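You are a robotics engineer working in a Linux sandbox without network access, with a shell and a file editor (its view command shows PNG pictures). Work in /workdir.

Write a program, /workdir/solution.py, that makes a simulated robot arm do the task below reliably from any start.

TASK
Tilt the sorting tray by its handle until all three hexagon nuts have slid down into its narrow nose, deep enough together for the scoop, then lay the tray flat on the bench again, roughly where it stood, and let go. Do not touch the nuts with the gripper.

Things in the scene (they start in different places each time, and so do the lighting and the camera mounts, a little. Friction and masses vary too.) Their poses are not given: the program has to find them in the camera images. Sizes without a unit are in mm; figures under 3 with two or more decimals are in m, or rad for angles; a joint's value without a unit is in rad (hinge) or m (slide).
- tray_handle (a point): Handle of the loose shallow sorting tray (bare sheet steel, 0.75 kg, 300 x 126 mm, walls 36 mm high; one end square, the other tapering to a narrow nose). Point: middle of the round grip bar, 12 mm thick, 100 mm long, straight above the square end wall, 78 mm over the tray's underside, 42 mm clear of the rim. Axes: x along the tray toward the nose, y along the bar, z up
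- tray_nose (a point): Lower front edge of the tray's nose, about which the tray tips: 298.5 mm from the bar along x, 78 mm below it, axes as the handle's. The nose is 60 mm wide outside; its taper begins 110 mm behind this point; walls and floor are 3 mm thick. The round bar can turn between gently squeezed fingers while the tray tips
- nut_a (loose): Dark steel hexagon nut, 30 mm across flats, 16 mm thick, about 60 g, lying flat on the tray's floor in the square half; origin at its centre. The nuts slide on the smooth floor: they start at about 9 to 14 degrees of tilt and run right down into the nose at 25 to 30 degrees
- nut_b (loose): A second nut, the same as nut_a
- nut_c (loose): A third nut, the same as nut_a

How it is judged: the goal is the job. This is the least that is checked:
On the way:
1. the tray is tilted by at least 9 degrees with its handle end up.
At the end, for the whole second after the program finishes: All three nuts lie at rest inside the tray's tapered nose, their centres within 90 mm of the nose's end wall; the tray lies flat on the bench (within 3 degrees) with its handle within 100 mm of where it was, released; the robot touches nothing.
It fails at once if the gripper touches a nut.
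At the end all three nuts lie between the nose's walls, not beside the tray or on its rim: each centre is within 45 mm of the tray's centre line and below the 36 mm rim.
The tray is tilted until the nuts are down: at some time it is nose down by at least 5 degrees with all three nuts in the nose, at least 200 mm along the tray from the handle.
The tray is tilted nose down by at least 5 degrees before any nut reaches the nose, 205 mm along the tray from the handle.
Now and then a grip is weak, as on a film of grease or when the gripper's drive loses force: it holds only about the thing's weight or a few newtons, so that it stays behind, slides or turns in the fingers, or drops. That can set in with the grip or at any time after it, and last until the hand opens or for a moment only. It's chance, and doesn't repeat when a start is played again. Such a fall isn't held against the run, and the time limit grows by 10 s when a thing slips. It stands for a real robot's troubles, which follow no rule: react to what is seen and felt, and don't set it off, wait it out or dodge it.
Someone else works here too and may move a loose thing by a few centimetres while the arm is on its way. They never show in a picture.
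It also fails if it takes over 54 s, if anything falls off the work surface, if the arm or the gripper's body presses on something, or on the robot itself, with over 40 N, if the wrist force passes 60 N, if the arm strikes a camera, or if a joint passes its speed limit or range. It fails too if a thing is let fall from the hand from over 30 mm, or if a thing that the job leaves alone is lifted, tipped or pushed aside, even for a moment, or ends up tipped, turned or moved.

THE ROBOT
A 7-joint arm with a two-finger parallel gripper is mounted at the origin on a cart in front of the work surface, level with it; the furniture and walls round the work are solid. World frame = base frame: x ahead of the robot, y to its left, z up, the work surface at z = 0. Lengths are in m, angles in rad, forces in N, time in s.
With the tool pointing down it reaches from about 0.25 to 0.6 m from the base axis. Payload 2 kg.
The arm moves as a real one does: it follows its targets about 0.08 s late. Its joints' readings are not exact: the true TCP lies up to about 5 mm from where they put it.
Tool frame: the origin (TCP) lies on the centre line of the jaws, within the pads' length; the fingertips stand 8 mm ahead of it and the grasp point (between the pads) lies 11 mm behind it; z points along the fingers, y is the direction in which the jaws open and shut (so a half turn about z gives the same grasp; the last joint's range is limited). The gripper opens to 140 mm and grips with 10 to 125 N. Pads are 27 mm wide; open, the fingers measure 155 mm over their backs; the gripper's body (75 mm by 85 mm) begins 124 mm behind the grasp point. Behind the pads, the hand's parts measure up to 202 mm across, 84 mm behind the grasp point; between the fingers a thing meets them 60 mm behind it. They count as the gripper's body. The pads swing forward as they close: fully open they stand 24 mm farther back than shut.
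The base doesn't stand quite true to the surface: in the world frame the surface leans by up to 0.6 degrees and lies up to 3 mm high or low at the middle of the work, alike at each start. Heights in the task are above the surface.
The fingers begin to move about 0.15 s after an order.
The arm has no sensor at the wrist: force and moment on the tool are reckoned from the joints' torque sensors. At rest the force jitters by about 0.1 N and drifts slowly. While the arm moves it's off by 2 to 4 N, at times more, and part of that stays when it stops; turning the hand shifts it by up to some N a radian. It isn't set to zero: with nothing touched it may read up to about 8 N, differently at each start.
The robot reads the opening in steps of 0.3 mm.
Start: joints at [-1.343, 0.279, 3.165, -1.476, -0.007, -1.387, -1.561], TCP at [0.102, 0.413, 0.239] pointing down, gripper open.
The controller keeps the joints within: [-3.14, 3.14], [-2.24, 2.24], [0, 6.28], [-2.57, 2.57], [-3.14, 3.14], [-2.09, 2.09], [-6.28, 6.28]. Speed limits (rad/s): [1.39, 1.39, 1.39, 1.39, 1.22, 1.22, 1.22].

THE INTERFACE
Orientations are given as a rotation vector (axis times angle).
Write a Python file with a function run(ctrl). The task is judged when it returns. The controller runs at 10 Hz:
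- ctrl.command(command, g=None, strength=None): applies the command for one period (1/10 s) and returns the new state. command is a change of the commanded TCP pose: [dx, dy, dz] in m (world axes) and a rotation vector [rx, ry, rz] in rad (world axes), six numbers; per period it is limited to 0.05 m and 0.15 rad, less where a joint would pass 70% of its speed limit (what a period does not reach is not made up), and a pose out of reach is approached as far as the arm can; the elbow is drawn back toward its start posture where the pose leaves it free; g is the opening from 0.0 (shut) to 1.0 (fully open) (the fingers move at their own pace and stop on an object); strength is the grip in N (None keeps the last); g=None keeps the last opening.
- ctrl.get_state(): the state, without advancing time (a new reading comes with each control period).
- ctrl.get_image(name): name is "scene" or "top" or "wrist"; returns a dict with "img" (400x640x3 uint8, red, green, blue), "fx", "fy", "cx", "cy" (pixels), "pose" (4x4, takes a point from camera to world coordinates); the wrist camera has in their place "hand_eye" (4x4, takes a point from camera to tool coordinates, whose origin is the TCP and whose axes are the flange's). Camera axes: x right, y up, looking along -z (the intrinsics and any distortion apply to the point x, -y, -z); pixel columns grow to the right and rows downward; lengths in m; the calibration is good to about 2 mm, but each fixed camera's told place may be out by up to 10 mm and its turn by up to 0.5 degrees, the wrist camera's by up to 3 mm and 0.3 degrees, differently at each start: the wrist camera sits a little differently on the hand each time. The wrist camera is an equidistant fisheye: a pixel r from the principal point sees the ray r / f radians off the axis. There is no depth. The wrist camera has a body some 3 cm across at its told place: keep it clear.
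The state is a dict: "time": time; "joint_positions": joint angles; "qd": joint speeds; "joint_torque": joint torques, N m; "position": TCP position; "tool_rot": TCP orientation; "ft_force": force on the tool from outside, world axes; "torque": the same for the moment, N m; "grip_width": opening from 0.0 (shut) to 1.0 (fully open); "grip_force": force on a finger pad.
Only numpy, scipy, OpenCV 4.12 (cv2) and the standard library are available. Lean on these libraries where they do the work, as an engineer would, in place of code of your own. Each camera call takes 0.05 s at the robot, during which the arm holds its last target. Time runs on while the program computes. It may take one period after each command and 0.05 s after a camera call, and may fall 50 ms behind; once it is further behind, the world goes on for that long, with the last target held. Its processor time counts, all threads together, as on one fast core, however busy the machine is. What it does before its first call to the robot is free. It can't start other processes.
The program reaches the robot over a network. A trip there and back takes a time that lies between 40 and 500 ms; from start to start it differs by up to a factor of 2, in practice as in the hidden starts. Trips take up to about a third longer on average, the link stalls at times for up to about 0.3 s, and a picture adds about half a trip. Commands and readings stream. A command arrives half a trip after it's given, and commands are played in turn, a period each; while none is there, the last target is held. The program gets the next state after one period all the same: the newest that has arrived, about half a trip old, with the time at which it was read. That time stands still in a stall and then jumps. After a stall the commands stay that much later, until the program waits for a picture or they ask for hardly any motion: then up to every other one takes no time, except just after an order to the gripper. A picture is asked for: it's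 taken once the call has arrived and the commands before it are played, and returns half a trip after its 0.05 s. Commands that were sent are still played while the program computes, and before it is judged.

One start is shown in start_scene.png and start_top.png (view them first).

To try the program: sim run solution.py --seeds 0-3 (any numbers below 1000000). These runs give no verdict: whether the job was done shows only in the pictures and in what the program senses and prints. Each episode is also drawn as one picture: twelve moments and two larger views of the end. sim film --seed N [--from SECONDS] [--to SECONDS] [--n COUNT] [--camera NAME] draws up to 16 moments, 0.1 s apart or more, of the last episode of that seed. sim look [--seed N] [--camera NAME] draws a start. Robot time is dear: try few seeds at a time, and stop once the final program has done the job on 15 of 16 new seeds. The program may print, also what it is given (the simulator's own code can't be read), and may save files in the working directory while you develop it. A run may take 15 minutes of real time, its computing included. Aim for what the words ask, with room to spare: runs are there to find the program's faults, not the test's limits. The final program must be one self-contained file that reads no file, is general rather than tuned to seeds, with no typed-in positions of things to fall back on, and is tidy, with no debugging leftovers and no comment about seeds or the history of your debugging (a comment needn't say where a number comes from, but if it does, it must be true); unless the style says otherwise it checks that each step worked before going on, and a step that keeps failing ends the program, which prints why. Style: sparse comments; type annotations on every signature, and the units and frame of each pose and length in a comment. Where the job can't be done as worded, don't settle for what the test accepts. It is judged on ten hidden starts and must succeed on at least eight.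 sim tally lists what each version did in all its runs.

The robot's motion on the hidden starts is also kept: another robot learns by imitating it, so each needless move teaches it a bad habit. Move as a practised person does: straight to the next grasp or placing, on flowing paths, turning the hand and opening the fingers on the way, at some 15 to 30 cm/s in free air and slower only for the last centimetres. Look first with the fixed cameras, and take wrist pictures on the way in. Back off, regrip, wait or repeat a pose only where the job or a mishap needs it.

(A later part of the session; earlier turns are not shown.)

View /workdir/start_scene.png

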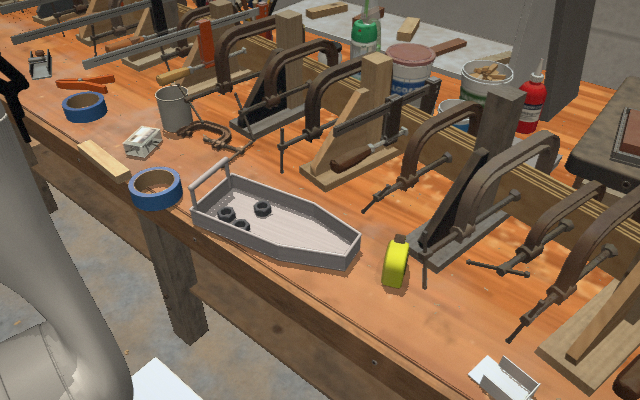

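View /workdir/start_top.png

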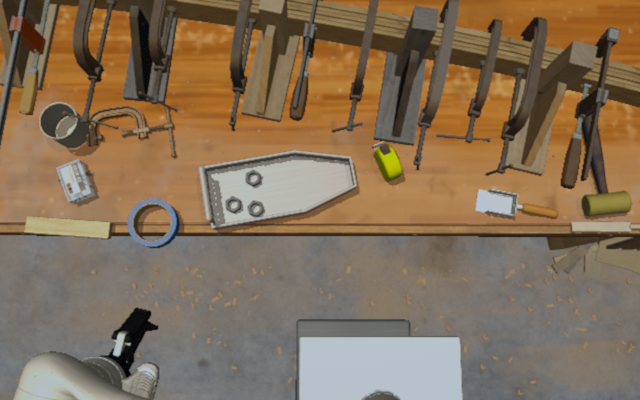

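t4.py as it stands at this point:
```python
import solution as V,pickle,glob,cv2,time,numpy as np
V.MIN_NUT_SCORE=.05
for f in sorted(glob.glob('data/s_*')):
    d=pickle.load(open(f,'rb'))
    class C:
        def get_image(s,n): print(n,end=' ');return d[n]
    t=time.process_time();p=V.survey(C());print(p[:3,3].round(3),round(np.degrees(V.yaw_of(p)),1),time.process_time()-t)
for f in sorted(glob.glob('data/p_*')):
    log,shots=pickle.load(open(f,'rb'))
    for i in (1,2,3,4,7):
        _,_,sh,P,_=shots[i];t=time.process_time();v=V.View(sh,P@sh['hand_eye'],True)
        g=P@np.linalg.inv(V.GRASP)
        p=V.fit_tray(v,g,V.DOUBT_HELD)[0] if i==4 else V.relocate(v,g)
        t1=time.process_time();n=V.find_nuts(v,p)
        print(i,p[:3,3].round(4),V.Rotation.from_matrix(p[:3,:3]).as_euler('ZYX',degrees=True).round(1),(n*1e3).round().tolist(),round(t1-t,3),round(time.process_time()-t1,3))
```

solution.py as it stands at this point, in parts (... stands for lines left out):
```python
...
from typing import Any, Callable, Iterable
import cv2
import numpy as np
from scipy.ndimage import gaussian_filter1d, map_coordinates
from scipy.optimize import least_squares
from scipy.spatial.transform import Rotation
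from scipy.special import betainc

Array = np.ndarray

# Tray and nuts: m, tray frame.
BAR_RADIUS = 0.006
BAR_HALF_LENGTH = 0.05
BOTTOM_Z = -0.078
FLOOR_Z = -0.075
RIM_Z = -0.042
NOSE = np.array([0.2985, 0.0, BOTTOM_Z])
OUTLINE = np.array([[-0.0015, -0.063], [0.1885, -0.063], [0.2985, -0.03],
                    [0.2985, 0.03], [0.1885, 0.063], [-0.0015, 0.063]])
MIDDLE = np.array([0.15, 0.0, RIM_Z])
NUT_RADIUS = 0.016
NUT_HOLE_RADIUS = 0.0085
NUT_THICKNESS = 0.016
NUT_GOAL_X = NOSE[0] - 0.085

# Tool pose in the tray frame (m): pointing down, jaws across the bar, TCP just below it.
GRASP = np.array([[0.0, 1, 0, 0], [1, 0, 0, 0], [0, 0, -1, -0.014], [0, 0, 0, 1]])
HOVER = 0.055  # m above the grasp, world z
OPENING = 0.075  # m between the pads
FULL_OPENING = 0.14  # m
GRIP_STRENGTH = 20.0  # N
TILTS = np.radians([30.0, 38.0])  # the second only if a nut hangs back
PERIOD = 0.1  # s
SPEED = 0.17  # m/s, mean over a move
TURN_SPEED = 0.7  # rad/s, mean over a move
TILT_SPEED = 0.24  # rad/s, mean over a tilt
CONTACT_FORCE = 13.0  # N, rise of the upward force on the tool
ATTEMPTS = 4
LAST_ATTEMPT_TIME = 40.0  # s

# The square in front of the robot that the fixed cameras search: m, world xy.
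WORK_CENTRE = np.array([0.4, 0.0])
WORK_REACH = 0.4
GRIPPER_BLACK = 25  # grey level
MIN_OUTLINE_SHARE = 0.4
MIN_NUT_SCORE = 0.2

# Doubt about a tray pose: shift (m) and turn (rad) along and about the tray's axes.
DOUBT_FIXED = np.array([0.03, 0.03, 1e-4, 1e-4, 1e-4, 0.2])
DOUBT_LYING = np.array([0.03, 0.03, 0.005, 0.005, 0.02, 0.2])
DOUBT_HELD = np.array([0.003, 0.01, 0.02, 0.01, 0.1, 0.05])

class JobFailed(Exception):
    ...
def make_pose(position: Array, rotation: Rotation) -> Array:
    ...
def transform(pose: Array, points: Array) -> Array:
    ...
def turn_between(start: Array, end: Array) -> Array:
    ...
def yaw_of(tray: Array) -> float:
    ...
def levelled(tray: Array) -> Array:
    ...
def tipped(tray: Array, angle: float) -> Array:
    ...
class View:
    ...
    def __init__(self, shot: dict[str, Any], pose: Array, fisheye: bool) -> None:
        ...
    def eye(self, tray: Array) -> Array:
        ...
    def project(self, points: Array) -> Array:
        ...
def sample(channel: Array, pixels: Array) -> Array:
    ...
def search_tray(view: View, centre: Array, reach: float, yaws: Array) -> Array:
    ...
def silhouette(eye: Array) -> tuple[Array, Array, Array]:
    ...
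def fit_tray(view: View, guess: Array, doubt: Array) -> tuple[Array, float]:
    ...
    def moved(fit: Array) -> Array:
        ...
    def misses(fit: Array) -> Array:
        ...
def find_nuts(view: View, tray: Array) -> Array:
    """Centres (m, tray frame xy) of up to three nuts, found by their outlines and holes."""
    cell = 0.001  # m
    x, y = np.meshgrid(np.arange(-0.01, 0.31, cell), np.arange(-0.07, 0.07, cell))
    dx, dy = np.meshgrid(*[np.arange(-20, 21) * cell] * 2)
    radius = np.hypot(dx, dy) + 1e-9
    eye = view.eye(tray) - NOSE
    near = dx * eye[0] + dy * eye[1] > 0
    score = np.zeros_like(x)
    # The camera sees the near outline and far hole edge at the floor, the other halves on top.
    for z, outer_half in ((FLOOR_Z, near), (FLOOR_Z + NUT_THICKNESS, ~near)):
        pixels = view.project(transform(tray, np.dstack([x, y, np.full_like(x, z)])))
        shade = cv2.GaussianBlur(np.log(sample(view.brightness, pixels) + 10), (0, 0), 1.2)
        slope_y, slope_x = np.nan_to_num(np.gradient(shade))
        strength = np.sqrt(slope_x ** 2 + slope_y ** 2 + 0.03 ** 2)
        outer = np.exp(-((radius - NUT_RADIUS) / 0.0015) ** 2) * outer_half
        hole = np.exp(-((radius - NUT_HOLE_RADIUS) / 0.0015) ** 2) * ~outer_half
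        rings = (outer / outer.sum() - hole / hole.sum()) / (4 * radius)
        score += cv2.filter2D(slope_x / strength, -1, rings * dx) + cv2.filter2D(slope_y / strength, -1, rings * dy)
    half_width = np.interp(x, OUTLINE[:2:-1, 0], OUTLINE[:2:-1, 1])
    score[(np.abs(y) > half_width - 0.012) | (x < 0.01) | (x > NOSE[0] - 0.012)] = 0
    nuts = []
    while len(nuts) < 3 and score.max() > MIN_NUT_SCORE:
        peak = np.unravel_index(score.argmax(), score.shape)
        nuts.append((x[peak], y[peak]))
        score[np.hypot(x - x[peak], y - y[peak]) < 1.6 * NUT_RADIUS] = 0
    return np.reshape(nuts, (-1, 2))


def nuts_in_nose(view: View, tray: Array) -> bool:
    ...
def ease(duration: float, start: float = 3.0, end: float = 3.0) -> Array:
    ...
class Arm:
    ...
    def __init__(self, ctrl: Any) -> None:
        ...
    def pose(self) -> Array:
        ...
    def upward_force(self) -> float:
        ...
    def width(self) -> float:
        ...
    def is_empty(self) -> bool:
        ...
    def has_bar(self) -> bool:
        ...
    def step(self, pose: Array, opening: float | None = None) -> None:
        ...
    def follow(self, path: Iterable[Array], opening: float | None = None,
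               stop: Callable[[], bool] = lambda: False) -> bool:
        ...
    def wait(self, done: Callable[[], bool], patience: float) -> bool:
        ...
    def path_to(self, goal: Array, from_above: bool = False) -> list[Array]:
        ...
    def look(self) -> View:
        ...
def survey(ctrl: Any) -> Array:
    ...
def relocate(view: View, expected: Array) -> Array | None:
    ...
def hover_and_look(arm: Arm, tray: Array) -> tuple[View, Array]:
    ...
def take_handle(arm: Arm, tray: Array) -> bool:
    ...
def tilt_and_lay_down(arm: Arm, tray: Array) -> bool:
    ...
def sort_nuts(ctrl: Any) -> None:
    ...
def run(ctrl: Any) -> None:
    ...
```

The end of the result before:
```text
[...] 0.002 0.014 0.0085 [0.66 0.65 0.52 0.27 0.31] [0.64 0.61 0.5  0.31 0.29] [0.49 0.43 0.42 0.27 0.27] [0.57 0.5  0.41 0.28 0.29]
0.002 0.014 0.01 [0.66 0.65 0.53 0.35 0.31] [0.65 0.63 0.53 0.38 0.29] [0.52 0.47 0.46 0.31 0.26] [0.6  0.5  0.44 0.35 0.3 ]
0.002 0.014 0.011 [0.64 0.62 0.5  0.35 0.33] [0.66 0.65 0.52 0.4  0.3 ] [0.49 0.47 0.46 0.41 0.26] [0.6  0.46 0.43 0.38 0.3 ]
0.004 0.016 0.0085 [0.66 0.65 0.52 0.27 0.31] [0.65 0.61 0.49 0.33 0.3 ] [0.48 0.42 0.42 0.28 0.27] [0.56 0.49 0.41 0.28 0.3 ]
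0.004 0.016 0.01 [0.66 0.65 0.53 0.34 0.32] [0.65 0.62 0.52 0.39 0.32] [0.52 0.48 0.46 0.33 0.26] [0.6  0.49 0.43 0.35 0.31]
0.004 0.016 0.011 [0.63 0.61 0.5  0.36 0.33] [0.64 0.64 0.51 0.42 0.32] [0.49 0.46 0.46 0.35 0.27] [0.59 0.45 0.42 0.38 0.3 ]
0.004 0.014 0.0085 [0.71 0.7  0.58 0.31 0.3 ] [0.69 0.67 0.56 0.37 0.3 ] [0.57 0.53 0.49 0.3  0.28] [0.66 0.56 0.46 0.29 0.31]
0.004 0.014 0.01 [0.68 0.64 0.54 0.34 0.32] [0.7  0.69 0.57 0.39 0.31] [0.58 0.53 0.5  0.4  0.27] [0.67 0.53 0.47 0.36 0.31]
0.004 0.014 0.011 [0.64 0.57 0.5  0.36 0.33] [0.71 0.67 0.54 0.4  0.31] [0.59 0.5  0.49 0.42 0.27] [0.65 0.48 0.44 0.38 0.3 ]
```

```bash
cd /workdir; python3 - <<'E'
s=open('solution.py').read()
s=s.replace("NUT_HOLE_RADIUS = 0.0085\nNUT_THICKNESS = 0.016\n","NUT_HOLE_RADIUS = 0.009\nNUT_LOWER_Z = -0.0715  # the edges that show, inside the chamfers\nNUT_UPPER_Z = -0.0625\n").replace("FLOOR_Z = -0.075\n","")
s=s.replace("((FLOOR_Z, near), (FLOOR_Z + NUT_THICKNESS, ~near))","((NUT_LOWER_Z, near), (NUT_UPPER_Z, ~near))")
s=s.replace("MIN_NUT_SCORE = 0.2","MIN_NUT_SCORE = 0.35")
s=s.replace("at the floor, the other halves on top","low down, the other halves on top")
s=s.replace('''        slope_y, slope_x = np.nan_to_num(np.gradient(shade))
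        strength = np.sqrt(slope_x ** 2 + slope_y ** 2 + 0.03 ** 2)
''','''        slopes = np.nan_to_num(np.gradient(shade))
        slopes /= np.sqrt(np.sum(slopes ** 2, axis=0) + 0.03 ** 2)
''').replace('''        score += cv2.filter2D(slope_x / strength, -1, rings * dx) + cv2.filter2D(slope_y / strength, -1, rings * dy)
''','''        for slope, offset in zip(slopes, (dy, dx)):
            score += cv2.filter2D(slope, -1, (rings * offset).astype(np.float32))
''')
open('solution.py','w').write(s)
E
python3 t4.py | tail -10; python3 - <<'E'
import cProfile,pickle,glob,solution as V,numpy as np,pstats
log,shots=pickle.load(open(glob.glob('data/p_*')[0],'rb'));_,_,sh,P,_=shots[3]
def f():
    v=V.View(sh,P@sh['hand_eye'],True);p=V.relocate(v,P@np.linalg.inv(V.GRASP));V.find_nuts(v,p)
f();cProfile.run('f()','/tmp/p');pstats.Stats('/tmp/p').sort_stats('cumtime').print_stats(16)
E
cat solution.py wrap.txt > dev.py; time sim run dev.py --seeds 2-7
```

```text
1 [0.5019 0.2403 0.0778] [-1.041e+02 -1.000e-01  0.000e+00] [[113.0, -37.0], [104.0, 37.0], [43.0, 29.0]] 0.192 0.146
2 [0.5002 0.2409 0.0777] [-1.037e+02  0.000e+00  1.000e-01] [[113.0, -37.0], [42.0, 28.0], [103.0, 36.0]] 0.181 0.14
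3 [0.5008 0.2415 0.0792] [-1.038e+02 -0.000e+00  1.000e-01] [[114.0, -37.0], [104.0, 36.0], [43.0, 30.0]] 0.186 0.147
4 [0.481  0.1663 0.2169] [-103.8   29.9    0. ] [[246.0, 26.0], [276.0, -15.0], [277.0, 14.0]] 0.065 0.154
7 [0.5003 0.2403 0.0801] [-1.04e+02 -1.00e-01  0.00e+00] [[246.0, 25.0], [276.0, -15.0], [278.0, 11.0]] 0.181 0.15
1 [0.4285 0.3344 0.0788] [-77.2   0.2  -0.1] [[95.0, -26.0], [35.0, -8.0], [102.0, 20.0]] 0.176 0.15
2 [0.4276 0.3339 0.0782] [-76.9   0.2   0. ] [[95.0, -26.0], [36.0, -6.0], [101.0, 19.0]] 0.175 0.144
3 [0.4281 0.3327 0.0787] [-77.    0.1   0. ] [[95.0, -26.0], [35.0, -7.0], [101.0, 20.0]] 0.18 0.153
4 [0.4447 0.256  0.2154] [-76.8  30.    0.2] [[249.0, -4.0], [278.0, -22.0], [276.0, 13.0]] 0.058 0.148
7 [0.4279 0.3306 0.0813] [-77.1   0.3   0. ] [[247.0, -2.0], [277.0, -22.0], [275.0, 19.0]] 0.177 0.15
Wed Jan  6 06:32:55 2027    /tmp/p

         9876 function calls (9864 primitive calls) in 0.356 seconds

   Ordered by: cumulative time
   List reduced from 274 to 16 due to restriction <16>

   ncalls  tottime  percall  cumtime  percall filename:lineno(function)
        1    0.000    0.000    0.356    0.356 {built-in method builtins.exec}
        1    0.001    0.001    0.356    0.356 <string>:1(<module>)
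        1    0.000    0.000    0.354    0.354 <stdin>:3(f)
        1    0.000    0.000    0.191    0.191 /workdir/solution.py:318(relocate)
        1    0.010    0.010    0.149    0.149 /workdir/solution.py:202(find_nuts)
        1    0.007    0.007    0.124    0.124 /workdir/solution.py:129(search_tray)
       13    0.103    0.008    0.103    0.008 {matchTemplate}
        4    0.102    0.025    0.102    0.025 {filter2D}
        1    0.004    0.004    0.067    0.067 /workdir/solution.py:173(fit_tray)
      109    0.022    0.000    0.022    0.000 /workdir/solution.py:113(project)


seed 2: ran (11.45 s, 0.12 s of it while the program computed)
  peaks (forces smoothed over 0.04 s; joint_speed as a share of its limit): {'wrist_N': 5.38, 'joint_speed': 0.53}
  printed:
    0.1 fit [494. 248.  78.] [-101.9   -0.     0. ] 1.0 d [9. 5. 0.]
    3.0 fit [482. 246.  77.] [-101.9    0.3    0. ] 0.86 d [ 3. -2. -1.]
    4.1 fit [483. 246.  78.] [-101.9    0.4    0. ] 0.86 d [5. 1. 0.]
    6.8 fit [465. 167. 216.] [-102.    30.2   -0.1] 0.77 d [-0.  0.  2.]
       nuts [[246.0, 12.0], [276.0, 19.0], [274.0, -19.0]]
    10.0 fit [482. 245.  78.] [-102.1    0.1    0. ] 0.85 d [ 1. -0. -0.]
       nuts [[247.0, 10.0], [277.0, 17.0], [276.0, -14.0]]
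    Done: three nuts lie in the nose, and the tray lies flat and free.
    id c96579
seed 3: ran (11.4 s, 0.17 s of it while the program computed)
  peaks (forces smoothed over 0.04 s; joint_speed as a share of its limit): {'wrist_N': 5.21, 'joint_speed': 0.49}
  printed:
    0.2 fit [444. 233.  78.] [-87.6  -0.    0. ] 1.0 d [ 7. -1.  0.]
    2.8 fit [438. 240.  79.] [-87.6   0.1   0. ] 0.84 d [ 3. -1.  1.]
    4.0 fit [438. 240.  80.] [-87.6   0.1   0.1] 0.84 d [-0.  0.  2.]
    6.6 fit [441. 159. 218.] [-87.5  30.3  -0.2] 0.75 d [1. 0. 3.]
       nuts [[278.0, -17.0], [278.0, 15.0], [245.0, 4.0]]
    10.0 fit [437. 238.  79.] [-87.7  -0.1   0. ] 0.85 d [ 2. -1.  1.]
       nuts [[244.0, 5.0], [276.0, -18.0], [275.0, 14.0]]
    Done: three nuts lie in the nose, and the tray lies flat and free.
    id 45c102
seed 4: ran (11.46 s, 0.12 s of it while the program computed)
  peaks (forces smoothed over 0.04 s; joint_speed as a share of its limit): {'wrist_N': 5.63, 'joint_speed': 0.49}
  printed:
    0.1 fit [501. 278.  78.] [-102.4    0.    -0. ] 1.0 d [ 3. 11. -0.]
    2.9 fit [504. 275.  76.] [-101.9    0.1   -0. ] 0.84 d [ 3. -1. -2.]
    4.0 fit [504. 276.  77.] [-101.8    0.2    0.1] 0.85 d [ 5.  1. -1.]
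    6.8 fit [486. 196. 214.] [-101.9   30.1    0. ] 0.8 d [ 1. -0.  2.]
       nuts [[248.0, 3.0], [278.0, -19.0], [278.0, 14.0]]
    10.1 fit [503. 273.  78.] [-101.9    0.2    0. ] 0.85 d [ 2. -0. -0.]
       nuts [[247.0, 3.0], [277.0, -20.0], [275.0, 17.0]]
    Done: three nuts lie in the nose, and the tray lies flat and free.
    id f4046f
seed 5: ran (11.51 s, 0.07 s of it while the program computed)
  peaks (forces smoothed over 0.04 s; joint_speed as a share of its limit): {'wrist_N': 6.57, 'joint_speed': 0.48}
  printed:
    0.1 fit [489. 319.  78.] [-96.5  -0.    0. ] 1.0 d [ 5. -6.  0.]
    2.9 fit [483. 320.  76.] [-96.3  -0.1   0. ] 0.84 d [ 4. -1. -2.]
    4.0 fit [483. 320.  78.] [-96.3   0.1   0. ] 0.84 d [-0.  0. -0.]
    6.8 fit [473. 241. 212.] [-96.6  29.5  -0.1] 0.74 d [ 0. -0. -0.]
       nuts [[247.0, 6.0], [277.0, -21.0], [277.0, 14.0]]
    10.1 fit [483. 319.  77.] [-96.7  -0.1   0. ] 0.84 d [ 1. -0. -1.]
       nuts [[246.0, 6.0], [275.0, -19.0], [274.0, 17.0]]
    Done: three nuts lie in the nose, and the tray lies flat and free.
    id a14cdd
seed 6: ran (11.27 s, 0.23 s of it while the program computed)
  peaks (forces smoothed over 0.04 s; joint_speed as a share of its limit): {'wrist_N': 5.54, 'joint_speed': 0.49}
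  printed:
    0.1 fit [474. 253.  78.] [-93.3  -0.    0. ] 1.0 d [7. 9. 0.]
    3.0 fit [470. 255.  79.] [-93.6   0.2   0.1] 0.85 d [2. 1. 1.]
    4.0 fit [470. 256.  80.] [-93.5   0.2   0.1] 0.85 d [-0.  0.  2.]
    6.6 fit [464. 175. 218.] [-93.5  30.    0.1] 0.76 d [-0. -0.  2.]
       nuts [[250.0, -4.0], [278.0, -20.0], [277.0, 12.0]]
    9.9 fit [469. 254.  81.] [-93.6   0.1   0. ] 0.84 d [ 2. -0.  3.]
       nuts [[248.0, -2.0], [278.0, -21.0], [276.0, 14.0]]
    Done: three nuts lie in the nose, and the tray lies flat and free.
    id 1cab8e
seed 7: ran (11.58 s, 0.17 s of it while the program computed)
  peaks (forces smoothed over 0.04 s; joint_speed as a share of its limit): {'wrist_N': 6.53, 'joint_speed': 0.51}
  printed:
    0.2 fit [489. 241.  78.] [-98.5  -0.    0. ] 1.0 d [ 7. -1.  0.]
    3.0 fit [482. 239.  78.] [-98.7   0.3   0. ] 0.85 d [ 2. -2.  0.]
    4.2 fit [482. 239.  79.] [-98.6   0.3   0.1] 0.84 d [-0.  0.  1.]
    6.8 fit [468. 159. 215.] [-98.4  29.9   0.2] 0.76 d [1. 0. 1.]
       nuts [[246.0, -26.0], [277.0, 14.0], [276.0, -13.0]]
    10.2 fit [481. 236.  79.] [-98.8   0.2   0. ] 0.84 d [ 3. -0.  1.]
       nuts [[245.0, -28.0], [275.0, 16.0], [275.0, -13.0]]
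    Done: three nuts lie in the nose, and the tray lies flat and free.
    id 39e954
seed 2 drawn, picture: /workdir/pics/film_14_2.png
seed 3 drawn, picture: /workdir/pics/film_14_3.png
seed 4 drawn, picture: /workdir/pics/film_14_4.png
seed 5 drawn, picture: /workdir/pics/film_14_5.png
seed 6 drawn, picture: /workdir/pics/film_14_6.png
seed 7 drawn, picture: /workdir/pics/film_14_7.png
6 run

real	2m42.595s
user	0m0.096s
sys	0m0.026s
```

View /workdir/pics/film_14_5.png

```bash
cd /workdir; sim run dev.py --seeds 8-17 | grep -v drawn
```

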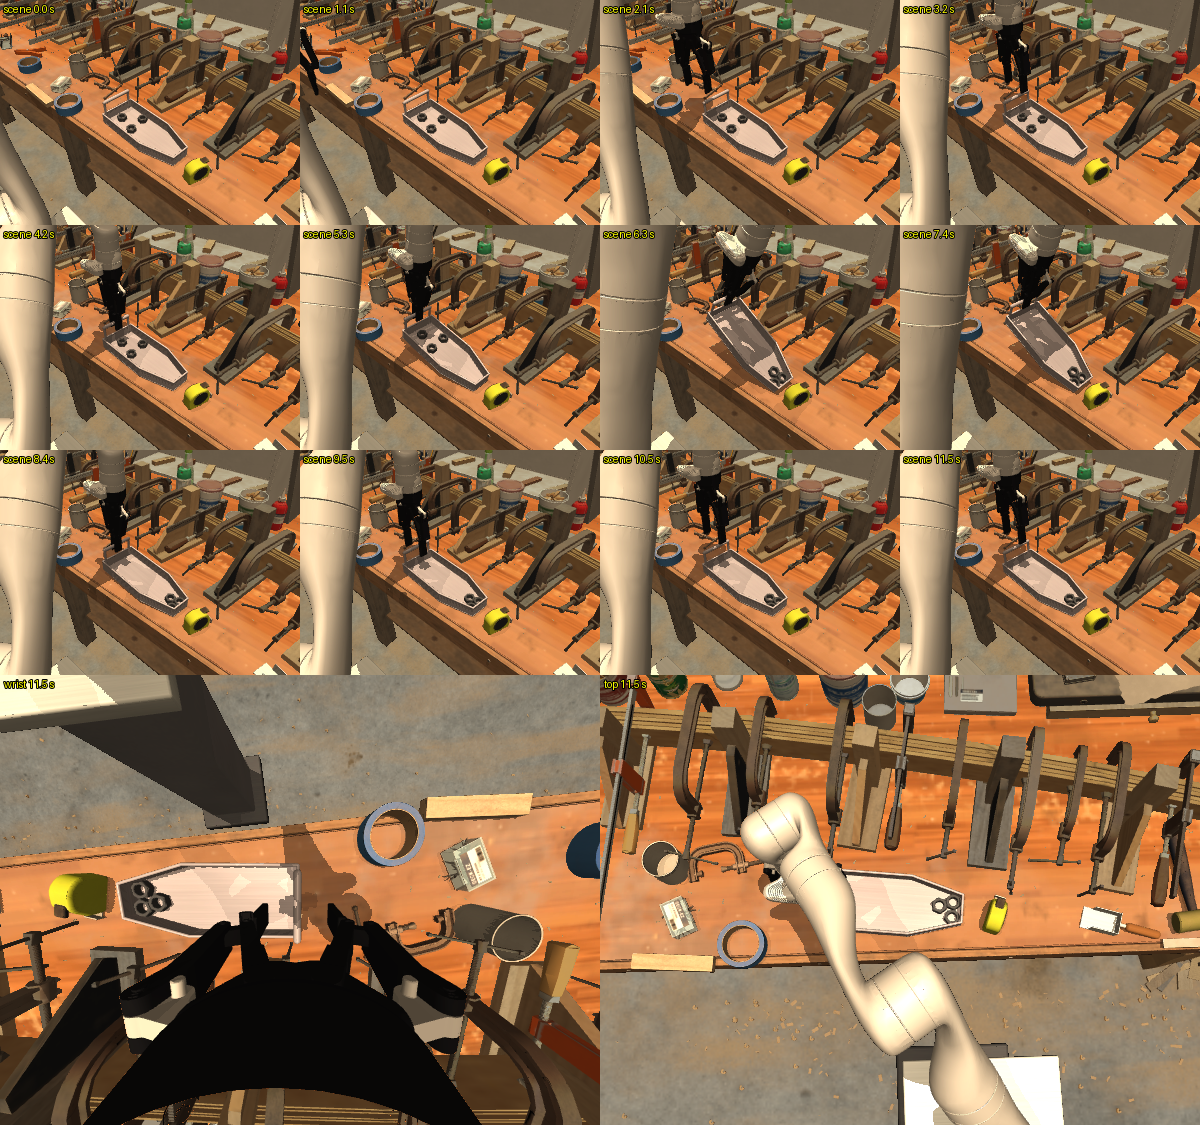

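```text
seed 8: ran (11.22 s, 0.18 s of it while the program computed)
  peaks (forces smoothed over 0.04 s; joint_speed as a share of its limit): {'wrist_N': 6.26, 'joint_speed': 0.45}
  printed:
    0.2 fit [437. 340.  78.] [-81.9  -0.    0. ] 1.0 d [4. 8. 0.]
    2.7 fit [432. 343.  78.] [-81.9   0.3   0. ] 0.84 d [ 3. -0. -0.]
    3.8 fit [432. 343.  80.] [-81.8   0.5   0. ] 0.84 d [ 5. -1.  2.]
    6.4 fit [443. 263. 213.] [-82.1  29.6  -0. ] 0.76 d [ 2.  0. -1.]
       nuts [[247.0, 22.0], [277.0, -15.0], [277.0, 15.0]]
    9.8 fit [432. 339.  80.] [-82.3   0.2   0. ] 0.84 d [ 3. -1.  2.]
       nuts [[246.0, 21.0], [276.0, -19.0], [276.0, 15.0]]
    Done: three nuts lie in the nose, and the tray lies flat and free.
    id 3835eb
seed 9: ran (11.48 s, 0.12 s of it while the program computed)
  peaks (forces smoothed over 0.04 s; joint_speed as a share of its limit): {'wrist_N': 6.62, 'joint_speed': 0.44}
  printed:
    0.1 fit [467. 250.  78.] [-82.2  -0.    0. ] 1.0 d [4. 8. 0.]
    2.8 fit [450. 247.  77.] [-82.    0.2   0. ] 0.86 d [ 3. -2. -1.]
    4.0 fit [451. 247.  78.] [-82.    0.2   0.1] 0.85 d [ 5. -0. -0.]
    6.7 fit [461. 167. 216.] [-82.   29.9  -0.1] 0.7 d [-0.  0.  3.]
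       nuts [[245.0, 13.0], [277.0, -20.0], [278.0, 13.0]]
    10.1 fit [450. 246.  78.] [-82.2   0.2   0. ] 0.85 d [ 1. -1.  0.]
       nuts [[244.0, 14.0], [276.0, -20.0], [276.0, 18.0]]
    Done: three nuts lie in the nose, and the tray lies flat and free.
    id 0912a2
seed 10: ran (11.69 s, 0.17 s of it while the program computed)
  peaks (forces smoothed over 0.04 s; joint_speed as a share of its limit): {'wrist_N': 7.66, 'joint_speed': 0.48}
  printed:
    0.1 fit [505. 238.  78.] [-100.2   -0.     0. ] 1.0 d [4. 4. 0.]
    3.1 fit [501. 232.  78.] [-100.     0.2    0. ] 0.85 d [ 2. -3. -0.]
    4.3 fit [502. 232.  78.] [-99.9   0.1   0.1] 0.85 d [5. 1. 0.]
    6.9 fit [487. 153. 211.] [-99.8  29.3   0.1] 0.76 d [ 3.  0. -3.]
       nuts [[243.0, -23.0], [276.0, 13.0], [277.0, -20.0]]
    10.3 fit [501. 228.  79.] [-100.3    0.2    0. ] 0.85 d [4. 1. 1.]
       nuts [[243.0, -23.0], [274.0, 15.0], [276.0, -20.0]]
    Done: three nuts lie in the nose, and the tray lies flat and free.
    id 5ee449
seed 11: ran (11.35 s, 0.12 s of it while the program computed)
  peaks (forces smoothed over 0.04 s; joint_speed as a share of its limit): {'wrist_N': 6.48, 'joint_speed': 0.53}
  printed:
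    0.1 fit [472. 273.  78.] [-103.4   -0.     0. ] 1.0 d [ 3. 12.  0.]
    2.9 fit [483. 274.  77.] [-103.8    0.2    0.2] 0.84 d [ 4.  2. -1.]
    4.0 fit [483. 273.  77.] [-103.6    0.5    0. ] 0.86 d [ 5.  1. -1.]
    6.7 fit [463. 197. 214.] [-103.9   30.2   -0.1] 0.77 d [-0.  0.  0.]
       nuts [[278.0, -20.0], [249.0, 23.0], [280.0, 11.0]]
    9.9 fit [482. 273.  77.] [-104.     0.2    0. ] 0.85 d [ 1. -0. -1.]
       nuts [[278.0, -20.0], [249.0, 20.0], [280.0, 11.0]]
    Done: three nuts lie in the nose, and the tray lies flat and free.
    id 328029
seed 12: ran (11.25 s, 0.26 s of it while the program computed)
  peaks (forces smoothed over 0.04 s; joint_speed as a share of its limit): {'wrist_N': 5.75, 'joint_speed': 0.5}
  printed:
    0.1 fit [480. 344.  78.] [-99.5  -0.    0. ] 1.0 d [8. 0. 0.]
    2.7 fit [473. 337.  80.] [-99.3  -0.1   0. ] 0.84 d [ 3. -2.  2.]
    3.9 fit [473. 337.  80.] [-99.3  -0.    0.1] 0.84 d [-0.  0.  2.]
    6.5 fit [459. 257. 216.] [-99.4  29.8   0. ] 0.75 d [1. 0. 1.]
       nuts [[243.0, -17.0], [277.0, 15.0], [278.0, -19.0]]
    9.8 fit [472. 334.  81.] [-99.5  -0.1   0. ] 0.84 d [3. 0. 3.]
       nuts [[243.0, -18.0], [275.0, 16.0], [276.0, -19.0]]
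    Done: three nuts lie in the nose, and the tray lies flat and free.
    id d3d7c8
seed 13: ran (11.35 s, 0.13 s of it while the program computed)
  peaks (forces smoothed over 0.04 s; joint_speed as a share of its limit): {'wrist_N': 6.63, 'joint_speed': 0.47}
  printed:
    0.1 fit [504. 331.  78.] [-97.  -0.   0.] 1.0 d [ 7. -6.  0.]
    2.9 fit [489. 328.  79.] [-96.9   0.2   0. ] 0.86 d [-1. -0.  1.]
    4.0 fit [489. 327.  81.] [-96.8   0.4   0. ] 0.86 d [0. 0. 3.]
    6.6 fit [479. 249. 216.] [-97.   29.8  -0.1] 0.78 d [-1.  0.  0.]
       nuts [[246.0, 22.0], [276.0, -15.0], [277.0, 12.0]]
    9.9 fit [489. 327.  80.] [-97.1   0.2   0. ] 0.85 d [ 0. -0.  2.]
       nuts [[245.0, 24.0], [275.0, -15.0], [275.0, 16.0]]
    Done: three nuts lie in the nose, and the tray lies flat and free.
    id a0d3f0
seed 14: ran (11.15 s, 0.07 s of it while the program computed)
  peaks (forces smoothed over 0.04 s; joint_speed as a share of its limit): {'wrist_N': 5.4, 'joint_speed': 0.44}
  printed:
    0.1 fit [446. 267.  78.] [-79.3  -0.    0. ] 1.0 d [1. 2. 0.]
    2.7 fit [445. 256.  77.] [-79.7  -0.    0. ] 0.86 d [ 2.  3. -1.]
    3.8 fit [445. 256.  78.] [-79.7  -0.1   0. ] 0.86 d [-0.  0. -0.]
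    6.5 fit [458. 178. 214.] [-79.5  29.6   0.2] 0.84 d [ 0.  0. -0.]
       nuts [[244.0, -6.0], [277.0, 18.0], [279.0, -21.0]]
    9.7 fit [444. 255.  78.] [-79.8  -0.1   0. ] 0.86 d [ 1. -1.  0.]
       nuts [[243.0, -5.0], [276.0, 19.0], [277.0, -20.0]]
    Done: three nuts lie in the nose, and the tray lies flat and free.
    id 8f2312
seed 15: ran (11.34 s, 0.11 s of it while the program computed)
  peaks (forces smoothed over 0.04 s; joint_speed as a share of its limit): {'wrist_N': 5.66, 'joint_speed': 0.49}
  printed:
    0.1 fit [503. 323.  78.] [-102.8    0.     0. ] 1.0 d [8. 8. 0.]
    2.9 fit [498. 314.  81.] [-103.1    0.1    0.1] 0.84 d [-1.  1.  3.]
    3.9 fit [499. 314.  81.] [-103.     0.1    0.1] 0.85 d [-0.  0.  3.]
    6.5 fit [479. 233. 216.] [-103.    29.9    0.1] 0.81 d [ 4. -0.  1.]
       nuts [[243.0, -25.0], [276.0, 13.0], [277.0, -20.0]]
    9.9 fit [498. 309.  81.] [-103.2    0.    -0.1] 0.84 d [ 1. -1.  3.]
       nuts [[243.0, -25.0], [275.0, 17.0], [276.0, -20.0]]
    Done: three nuts lie in the nose, and the tray lies flat and free.
    id 9493cd
seed 16: ran (11.44 s, 0.12 s of it while the program computed)
  peaks (forces smoothed over 0.04 s; joint_speed as a share of its limit): {'wrist_N': 6.16, 'joint_speed': 0.49}
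  printed:
    0.2 fit [471. 260.  78.] [-94.3  -0.    0. ] 1.0 d [ 5. 11.  0.]
    2.9 fit [474. 267.  80.] [-94.4   0.4   0.1] 0.85 d [3. 2. 2.]
    4.0 fit [474. 266.  81.] [-94.3   0.5   0.1] 0.86 d [-0.  0.  3.]
    6.7 fit [467. 185. 217.] [-94.3  30.2   0. ] 0.83 d [1. 0. 1.]
       nuts [[246.0, -26.0], [277.0, 12.0], [276.0, -18.0]]
    10.0 fit [473. 264.  80.] [-94.5   0.3   0.1] 0.86 d [ 3. -0.  2.]
       nuts [[246.0, -26.0], [275.0, 14.0], [275.0, -14.0]]
    Done: three nuts lie in the nose, and the tray lies flat and free.
    id 87a4dc
seed 17: ran (11.76 s, 0.12 s of it while the program computed)
  peaks (forces smoothed over 0.04 s; joint_speed as a share of its limit): {'wrist_N': 9.64, 'joint_speed': 0.48}
  printed:
    0.2 fit [475. 236.  78.] [-93.9   0.   -0. ] 1.0 d [ 4. 15. -0.]
    3.0 fit [479. 229.  78.] [-94.1   0.1  -0. ] 0.83 d [ 1. -1.  0.]
    4.1 fit [479. 229.  80.] [-93.9   0.3   0.1] 0.84 d [0. 0. 2.]
    7.0 fit [471. 156. 222.] [-93.2  31.4   0.3] 0.74 d [ 1. -1.  3.]
       nuts [[249.0, -2.0], [278.0, -20.0], [276.0, 13.0]]
    10.3 fit [478. 228.  80.] [-93.9   0.2   0. ] 0.84 d [ 2. -1.  2.]
       nuts [[249.0, -1.0], [277.0, -21.0], [276.0, 13.0]]
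    Done: three nuts lie in the nose, and the tray lies flat and free.
    id 50a108
10 run
```

```bash
cd /workdir; cat > t7.py <<'E'
import pickle,glob,numpy as np,sys,cv2,solution as V
np.set_printoptions(suppress=True,linewidth=200)
ims=[]
for f in sorted(glob.glob('data/r_*')):
    L,S=pickle.load(open(f,'rb'))
    h=[(s['grip_force'],s['grip_width']*140) for c,g,s in L if s['grip_width']*140<14]
    dt=np.diff([s['time'] for _,_,s in L])
    print(f,np.min(h,0).round(1),np.max(h,0).round(1),'stalls',(dt<.01).sum())
    r=[]
    for s in (S[1],S[-1]):
        v=V.View(s['shot'],s['pose'],True)
        x,y=np.meshgrid(np.arange(.22,.44,.001),np.arange(.1,-.1,-.001))
        px=v.project(V.transform(S[1]['tray'],np.dstack([x,y,x*0-.042]))).astype('f')
        r.append(cv2.remap(s['shot']['img'][...,::-1].copy(),px[...,0],px[...,1],cv2.INTER_CUBIC))
    im=np.hstack(r);cv2.putText(im,f[7:13],(5,15),0,.5,(255,255,255));ims.append(im)
cv2.imwrite('m.png',np.vstack([np.hstack(ims[i:i+4]) for i in range(0,16,4)]))
L,S=pickle.load(open('data/r_50a108.pkl','rb'))
for c,g,s in L[28:]: print(round(s['time'],2),g,(c[:3]*1e3).round(1),s['position'].round(4),s['ft_force'].round(1),round(s['grip_width']*140,1),round(s['grip_force'],1))
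E
python3 t7.py; sim film --seed 17 --from 4.5 --to 9 --n 12
```

View /workdir/m.png

```text
data/r_0912a2.pkl [20.7 10.7] [22.  10.7] stalls 0
data/r_1cab8e.pkl [21.5 10.7] [22.1 10.7] stalls 1
data/r_328029.pkl [20.5 10.7] [21.3 10.7] stalls 0
data/r_3835eb.pkl [21.5 10.7] [22.3 10.7] stalls 1
data/r_39e954.pkl [ 6.  10.7] [22.4 13. ] stalls 0
data/r_45c102.pkl [ 8.4 10.7] [22.5 11.4] stalls 0
data/r_50a108.pkl [21.9 10.7] [22.5 10.7] stalls 1
data/r_5ee449.pkl [ 9.8 10.7] [21.7 11. ] stalls 0
data/r_87a4dc.pkl [ 8.6 10.7] [22.8 11. ] stalls 0
data/r_8f2312.pkl [21.  10.7] [21.6 10.7] stalls 0
data/r_9493cd.pkl [21.3 10.7] [21.9 10.7] stalls 2
data/r_a0d3f0.pkl [21.3 10.7] [22.1 10.7] stalls 1
data/r_a14cdd.pkl [ 0.  10.7] [21.4 13. ] stalls 0
data/r_c96579.pkl [21.2 10.7] [21.8 10.7] stalls 0
data/r_d3d7c8.pkl [22.  10.7] [22.6 10.7] stalls 0
data/r_f4046f.pkl [21.5 10.7] [22.2 10.7] stalls 1
3.29 None [ 1.  -1.7 -3.6] [0.4753 0.2353 0.1189] [ 4.9  0.4 -0.4] 75.1 0.0
3.4 None [ 1.  -1.7 -9.5] [0.476  0.2343 0.1177] [ 5.  -0.1  0.9] 75.1 0.0
3.5 None [  0.6  -1.1 -15. ] [0.4773 0.2327 0.1132] [ 5.4 -0.8  1.7] 75.1 0.0
3.6 None [  0.2  -0.4 -15.2] [0.4786 0.2311 0.1032] [ 5.5 -1.6  1.1] 75.1 0.0
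3.7 None [ 0.  -0.1 -9. ] [0.479  0.23   0.0885] [ 4.9 -1.7 -0.5] 75.1 0.0
3.8 None [ 0.  -0.  -1.7] [0.4787 0.2293 0.0741] [ 5.8 -1.  -1.4] 75.1 0.0
3.9 0.0 [0. 0. 0.] [0.4782 0.2291 0.0658] [ 6.1 -1.6 -1.6] 75.1 0.0
4.21 None [0. 0. 0.] [0.4787 0.2293 0.0642] [ 6.4 -1.8 -0.8] 40.3 0.0
4.31 None [0. 0. 0.] [0.4787 0.2293 0.0643] [ 6.3 -1.7 -0.7] 15.3 0.0
4.42 None [0. 0. 0.] [0.4788 0.2297 0.0645] [ 6.8 -1.3 -0.4] 10.7 22.3
4.52 None [-0.  -0.1  0.7] [0.4788 0.2297 0.0645] [ 6.7 -1.3 -0.4] 10.7 22.3
4.62 None [-0.  -0.5  2.4] [0.4788 0.2296 0.0645] [ 7.3 -1.1 -2.1] 10.7 22.2
4.71 None [-0.1 -1.   4.3] [0.4784 0.2295 0.0646] [ 6.5 -0.9 -5.6] 10.7 21.9
4.81 None [-0.1 -1.5  6.1] [0.4773 0.229  0.0658] [ 6.4 -0.9 -6.8] 10.7 21.9
4.92 None [-0.1 -2.1  7.6] [0.477  0.2279 0.07  ] [ 6.  -0.1 -7.2] 10.7 22.0
5.02 None [-0.2 -2.7  8.9] [0.4768 0.2264 0.0761] [ 5.3  0.7 -7.3] 10.7 22.0
5.11 None [-0.2 -3.4 10. ] [0.4767 0.2244 0.0831] [ 4.7  1.3 -7. ] 10.7 21.9
5.22 None [-0.3 -4.1 10.6] [0.4765 0.2214 0.0928] [ 4.2  0.1 -6.6] 10.7 21.9
5.31 None [-0.3 -4.7 11. ] [0.4763 0.2182 0.102 ] [ 4.3  0.5 -8. ] 10.7 21.9
5.41 None [-0.4 -5.2 11. ] [0.476  0.2143 0.1126] [ 5.3  2.  -5.9] 10.7 21.9
5.51 None [-0.4 -5.7 10.8] [0.4756 0.2108 0.1239] [ 4.5  2.1 -6.1] 10.7 22.0
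5.61 None [-0.4 -5.9 10.3] [0.4752 0.2067 0.1355] [ 4.4  3.8 -4.5] 10.7 22.0
5.72 None [-0.4 -6.   9.5] [0.4747 0.2017 0.1477] [ 5.2  6.4 -2.6] 10.7 22.0
5.81 None [-0.4 -5.8  8.6] [0.4743 0.1971 0.1575] [ 4.5  7.9 -3.2] 10.7 22.0
5.92 None [-0.4 -5.5  7.6] [0.4738 0.1915 0.1684] [ 4.9  8.7 -2.1] 10.7 22.1
5.92 None [-0.4 -4.9  6.4] [0.4737 0.1911 0.1692] [ 5.   8.5 -1.6] 10.7 22.1
6.11 None [-0.3 -4.2  5.2] [0.4735 0.1823 0.1841] [3.7 8.5 1.6] 10.7 22.2
6.21 None [-0.2 -3.4  4. ] [0.4735 0.1809 0.186 ] [ 4.2  9.3 -0.9] 10.7 22.1
6.31 None [-0.2 -2.5  2.9] [0.4726 0.178  0.1904] [4.  9.7 1.1] 10.7 22.3
6.41 None [-0.1 -1.6  1.8] [0.4726 0.1739 0.1962] [4.7 8.5 0.9] 10.7 22.3
6.51 None [-0.1 -0.8  0.8] [0.4725 0.1705 0.2009] [4.6 8.2 1.4] 10.7 22.3
6.61 None [-0.  -0.2  0.2] [0.4723 0.168  0.2042] [4.7 9.1 1.7] 10.7 22.3
7.1 None [ 0.1  1.2 -1.4] [0.472  0.1652 0.2077] [4.8 8.8 1.1] 10.7 22.3
7.2 None [ 0.2  3.4 -3.9] [0.4721 0.1654 0.2074] [4.5 8.5 1.2] 10.7 22.3
7.31 None [ 0.4  5.  -5.9] [0.4724 0.1669 0.2056] [5.2 8.6 2.5] 10.7 22.3
7.41 None [ 0.4  6.1 -7.7] [0.4728 0.17   0.2018] [5.4 7.8 2.2] 10.7 22.3
7.51 None [ 0.5  6.7 -9.1] [0.4734 0.1745 0.1958] [5.9 7.6 2.1] 10.7 22.3
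7.6 None [  0.5   6.9 -10.1] [0.4737 0.1796 0.1884] [5.3 6.4 1.9] 10.7 22.3
7.7 None [  0.5   6.7 -10.8] [0.4741 0.1857 0.1788] [4.8 4.8 0.9] 10.7 22.2
7.81 None [  0.4   6.3 -11.2] [0.4746 0.1923 0.1673] [ 4.2  5.4 -0.4] 10.7 22.2
7.9 None [  0.4   5.8 -11.3] [0.475  0.1977 0.1568] [ 4.6  4.7 -0.4] 10.7 22.2
8.01 None [  0.4   5.1 -11. ] [0.4755 0.2036 0.1441] [ 4.6  2.1 -2.1] 10.7 22.1
8.1 None [  0.3   4.3 -10.5] [0.4759 0.2079 0.1332] [ 5.1  1.3 -2.6] 10.7 22.1
8.21 None [ 0.3  3.6 -9.7] [0.4763 0.2124 0.1208] [ 5.9  0.2 -3.4] 10.7 22.1
8.31 None [ 0.2  2.9 -8.7] [0.4765 0.216  0.11  ] [ 6.  -0.2 -4.4] 10.7 22.1
8.41 None [ 0.2  2.3 -7.6] [0.4768 0.2194 0.1002] [ 5.6  0.7 -4. ] 10.7 22.1
8.51 None [ 0.1  1.8 -6.4] [0.477  0.2222 0.0915] [ 4.5  0.1 -3.8] 10.7 22.1
8.6 None [ 0.1  1.3 -5.2] [0.4771 0.2243 0.0845] [ 4.  -0.1 -4.1] 10.7 22.1
8.71 None [ 0.1  1.  -4. ] [0.4773 0.2261 0.0775] [ 5.2  0.6 -5. ] 10.7 22.1
8.81 None [ 0.   0.7 -2.8] [0.4773 0.2274 0.0724] [ 5.1  0.6 -4.9] 10.7 22.1
8.9 None [ 0.   0.4 -1.8] [0.4774 0.2282 0.0687] [ 5.3  0.3 -5.5] 10.7 22.1
9.01 None [ 0.   0.2 -1. ] [0.4774 0.2289 0.0657] [ 6.   0.1 -6.1] 10.7 22.1
9.11 None [ 0.   0.1 -0.4] [0.4777 0.2292 0.0645] [ 4.7 -1.4 -0.2] 10.7 22.5
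9.21 None [ 0.   0.  -0.1] [0.4781 0.2293 0.0644] [ 4.4 -1.   0.8] 10.7 22.5
9.3 0.5357142857142857 [0. 0. 0.] [0.4783 0.2292 0.0645] [ 4.2 -1.   0.7] 10.7 22.5
9.41 0.5357142857142857 [0. 0. 0.] [0.4783 0.2292 0.0644] [ 4.3 -0.9  0.3] 10.7 22.5
9.51 0.5357142857142857 [0.  0.  1.3] [0.4784 0.2292 0.0643] [ 4.8 -0.3 -1.1] 16.6 0.0
9.6 0.5357142857142857 [0.  0.  6.7] [0.4786 0.2293 0.0645] [ 5.  -0.5 -1.1] 39.3 0.0
9.71 0.5357142857142857 [ 0.   0.  12.3] [0.4785 0.2293 0.0665] [ 5.1 -1.5 -3. ] 66.3 0.0
9.8 0.5357142857142857 [ 0.   0.  14.5] [0.4782 0.2292 0.0724] [ 5.2 -0.4 -3.5] 75.1 0.0
9.91 0.5357142857142857 [ 0.   0.  12.3] [0.4783 0.2292 0.0852] [ 3.6 -1.8 -1.3] 75.1 0.0
10.01 0.5357142857142857 [0.  0.  6.7] [0.4786 0.2294 0.0995] [ 4.6 -0.7  0.6] 75.1 0.0
10.11 0.5357142857142857 [0.  0.  1.3] [0.479  0.2295 0.1115] [ 4.9 -0.5  0.4] 75.1 0.0
picture: /workdir/pics/part_0_17.png
```

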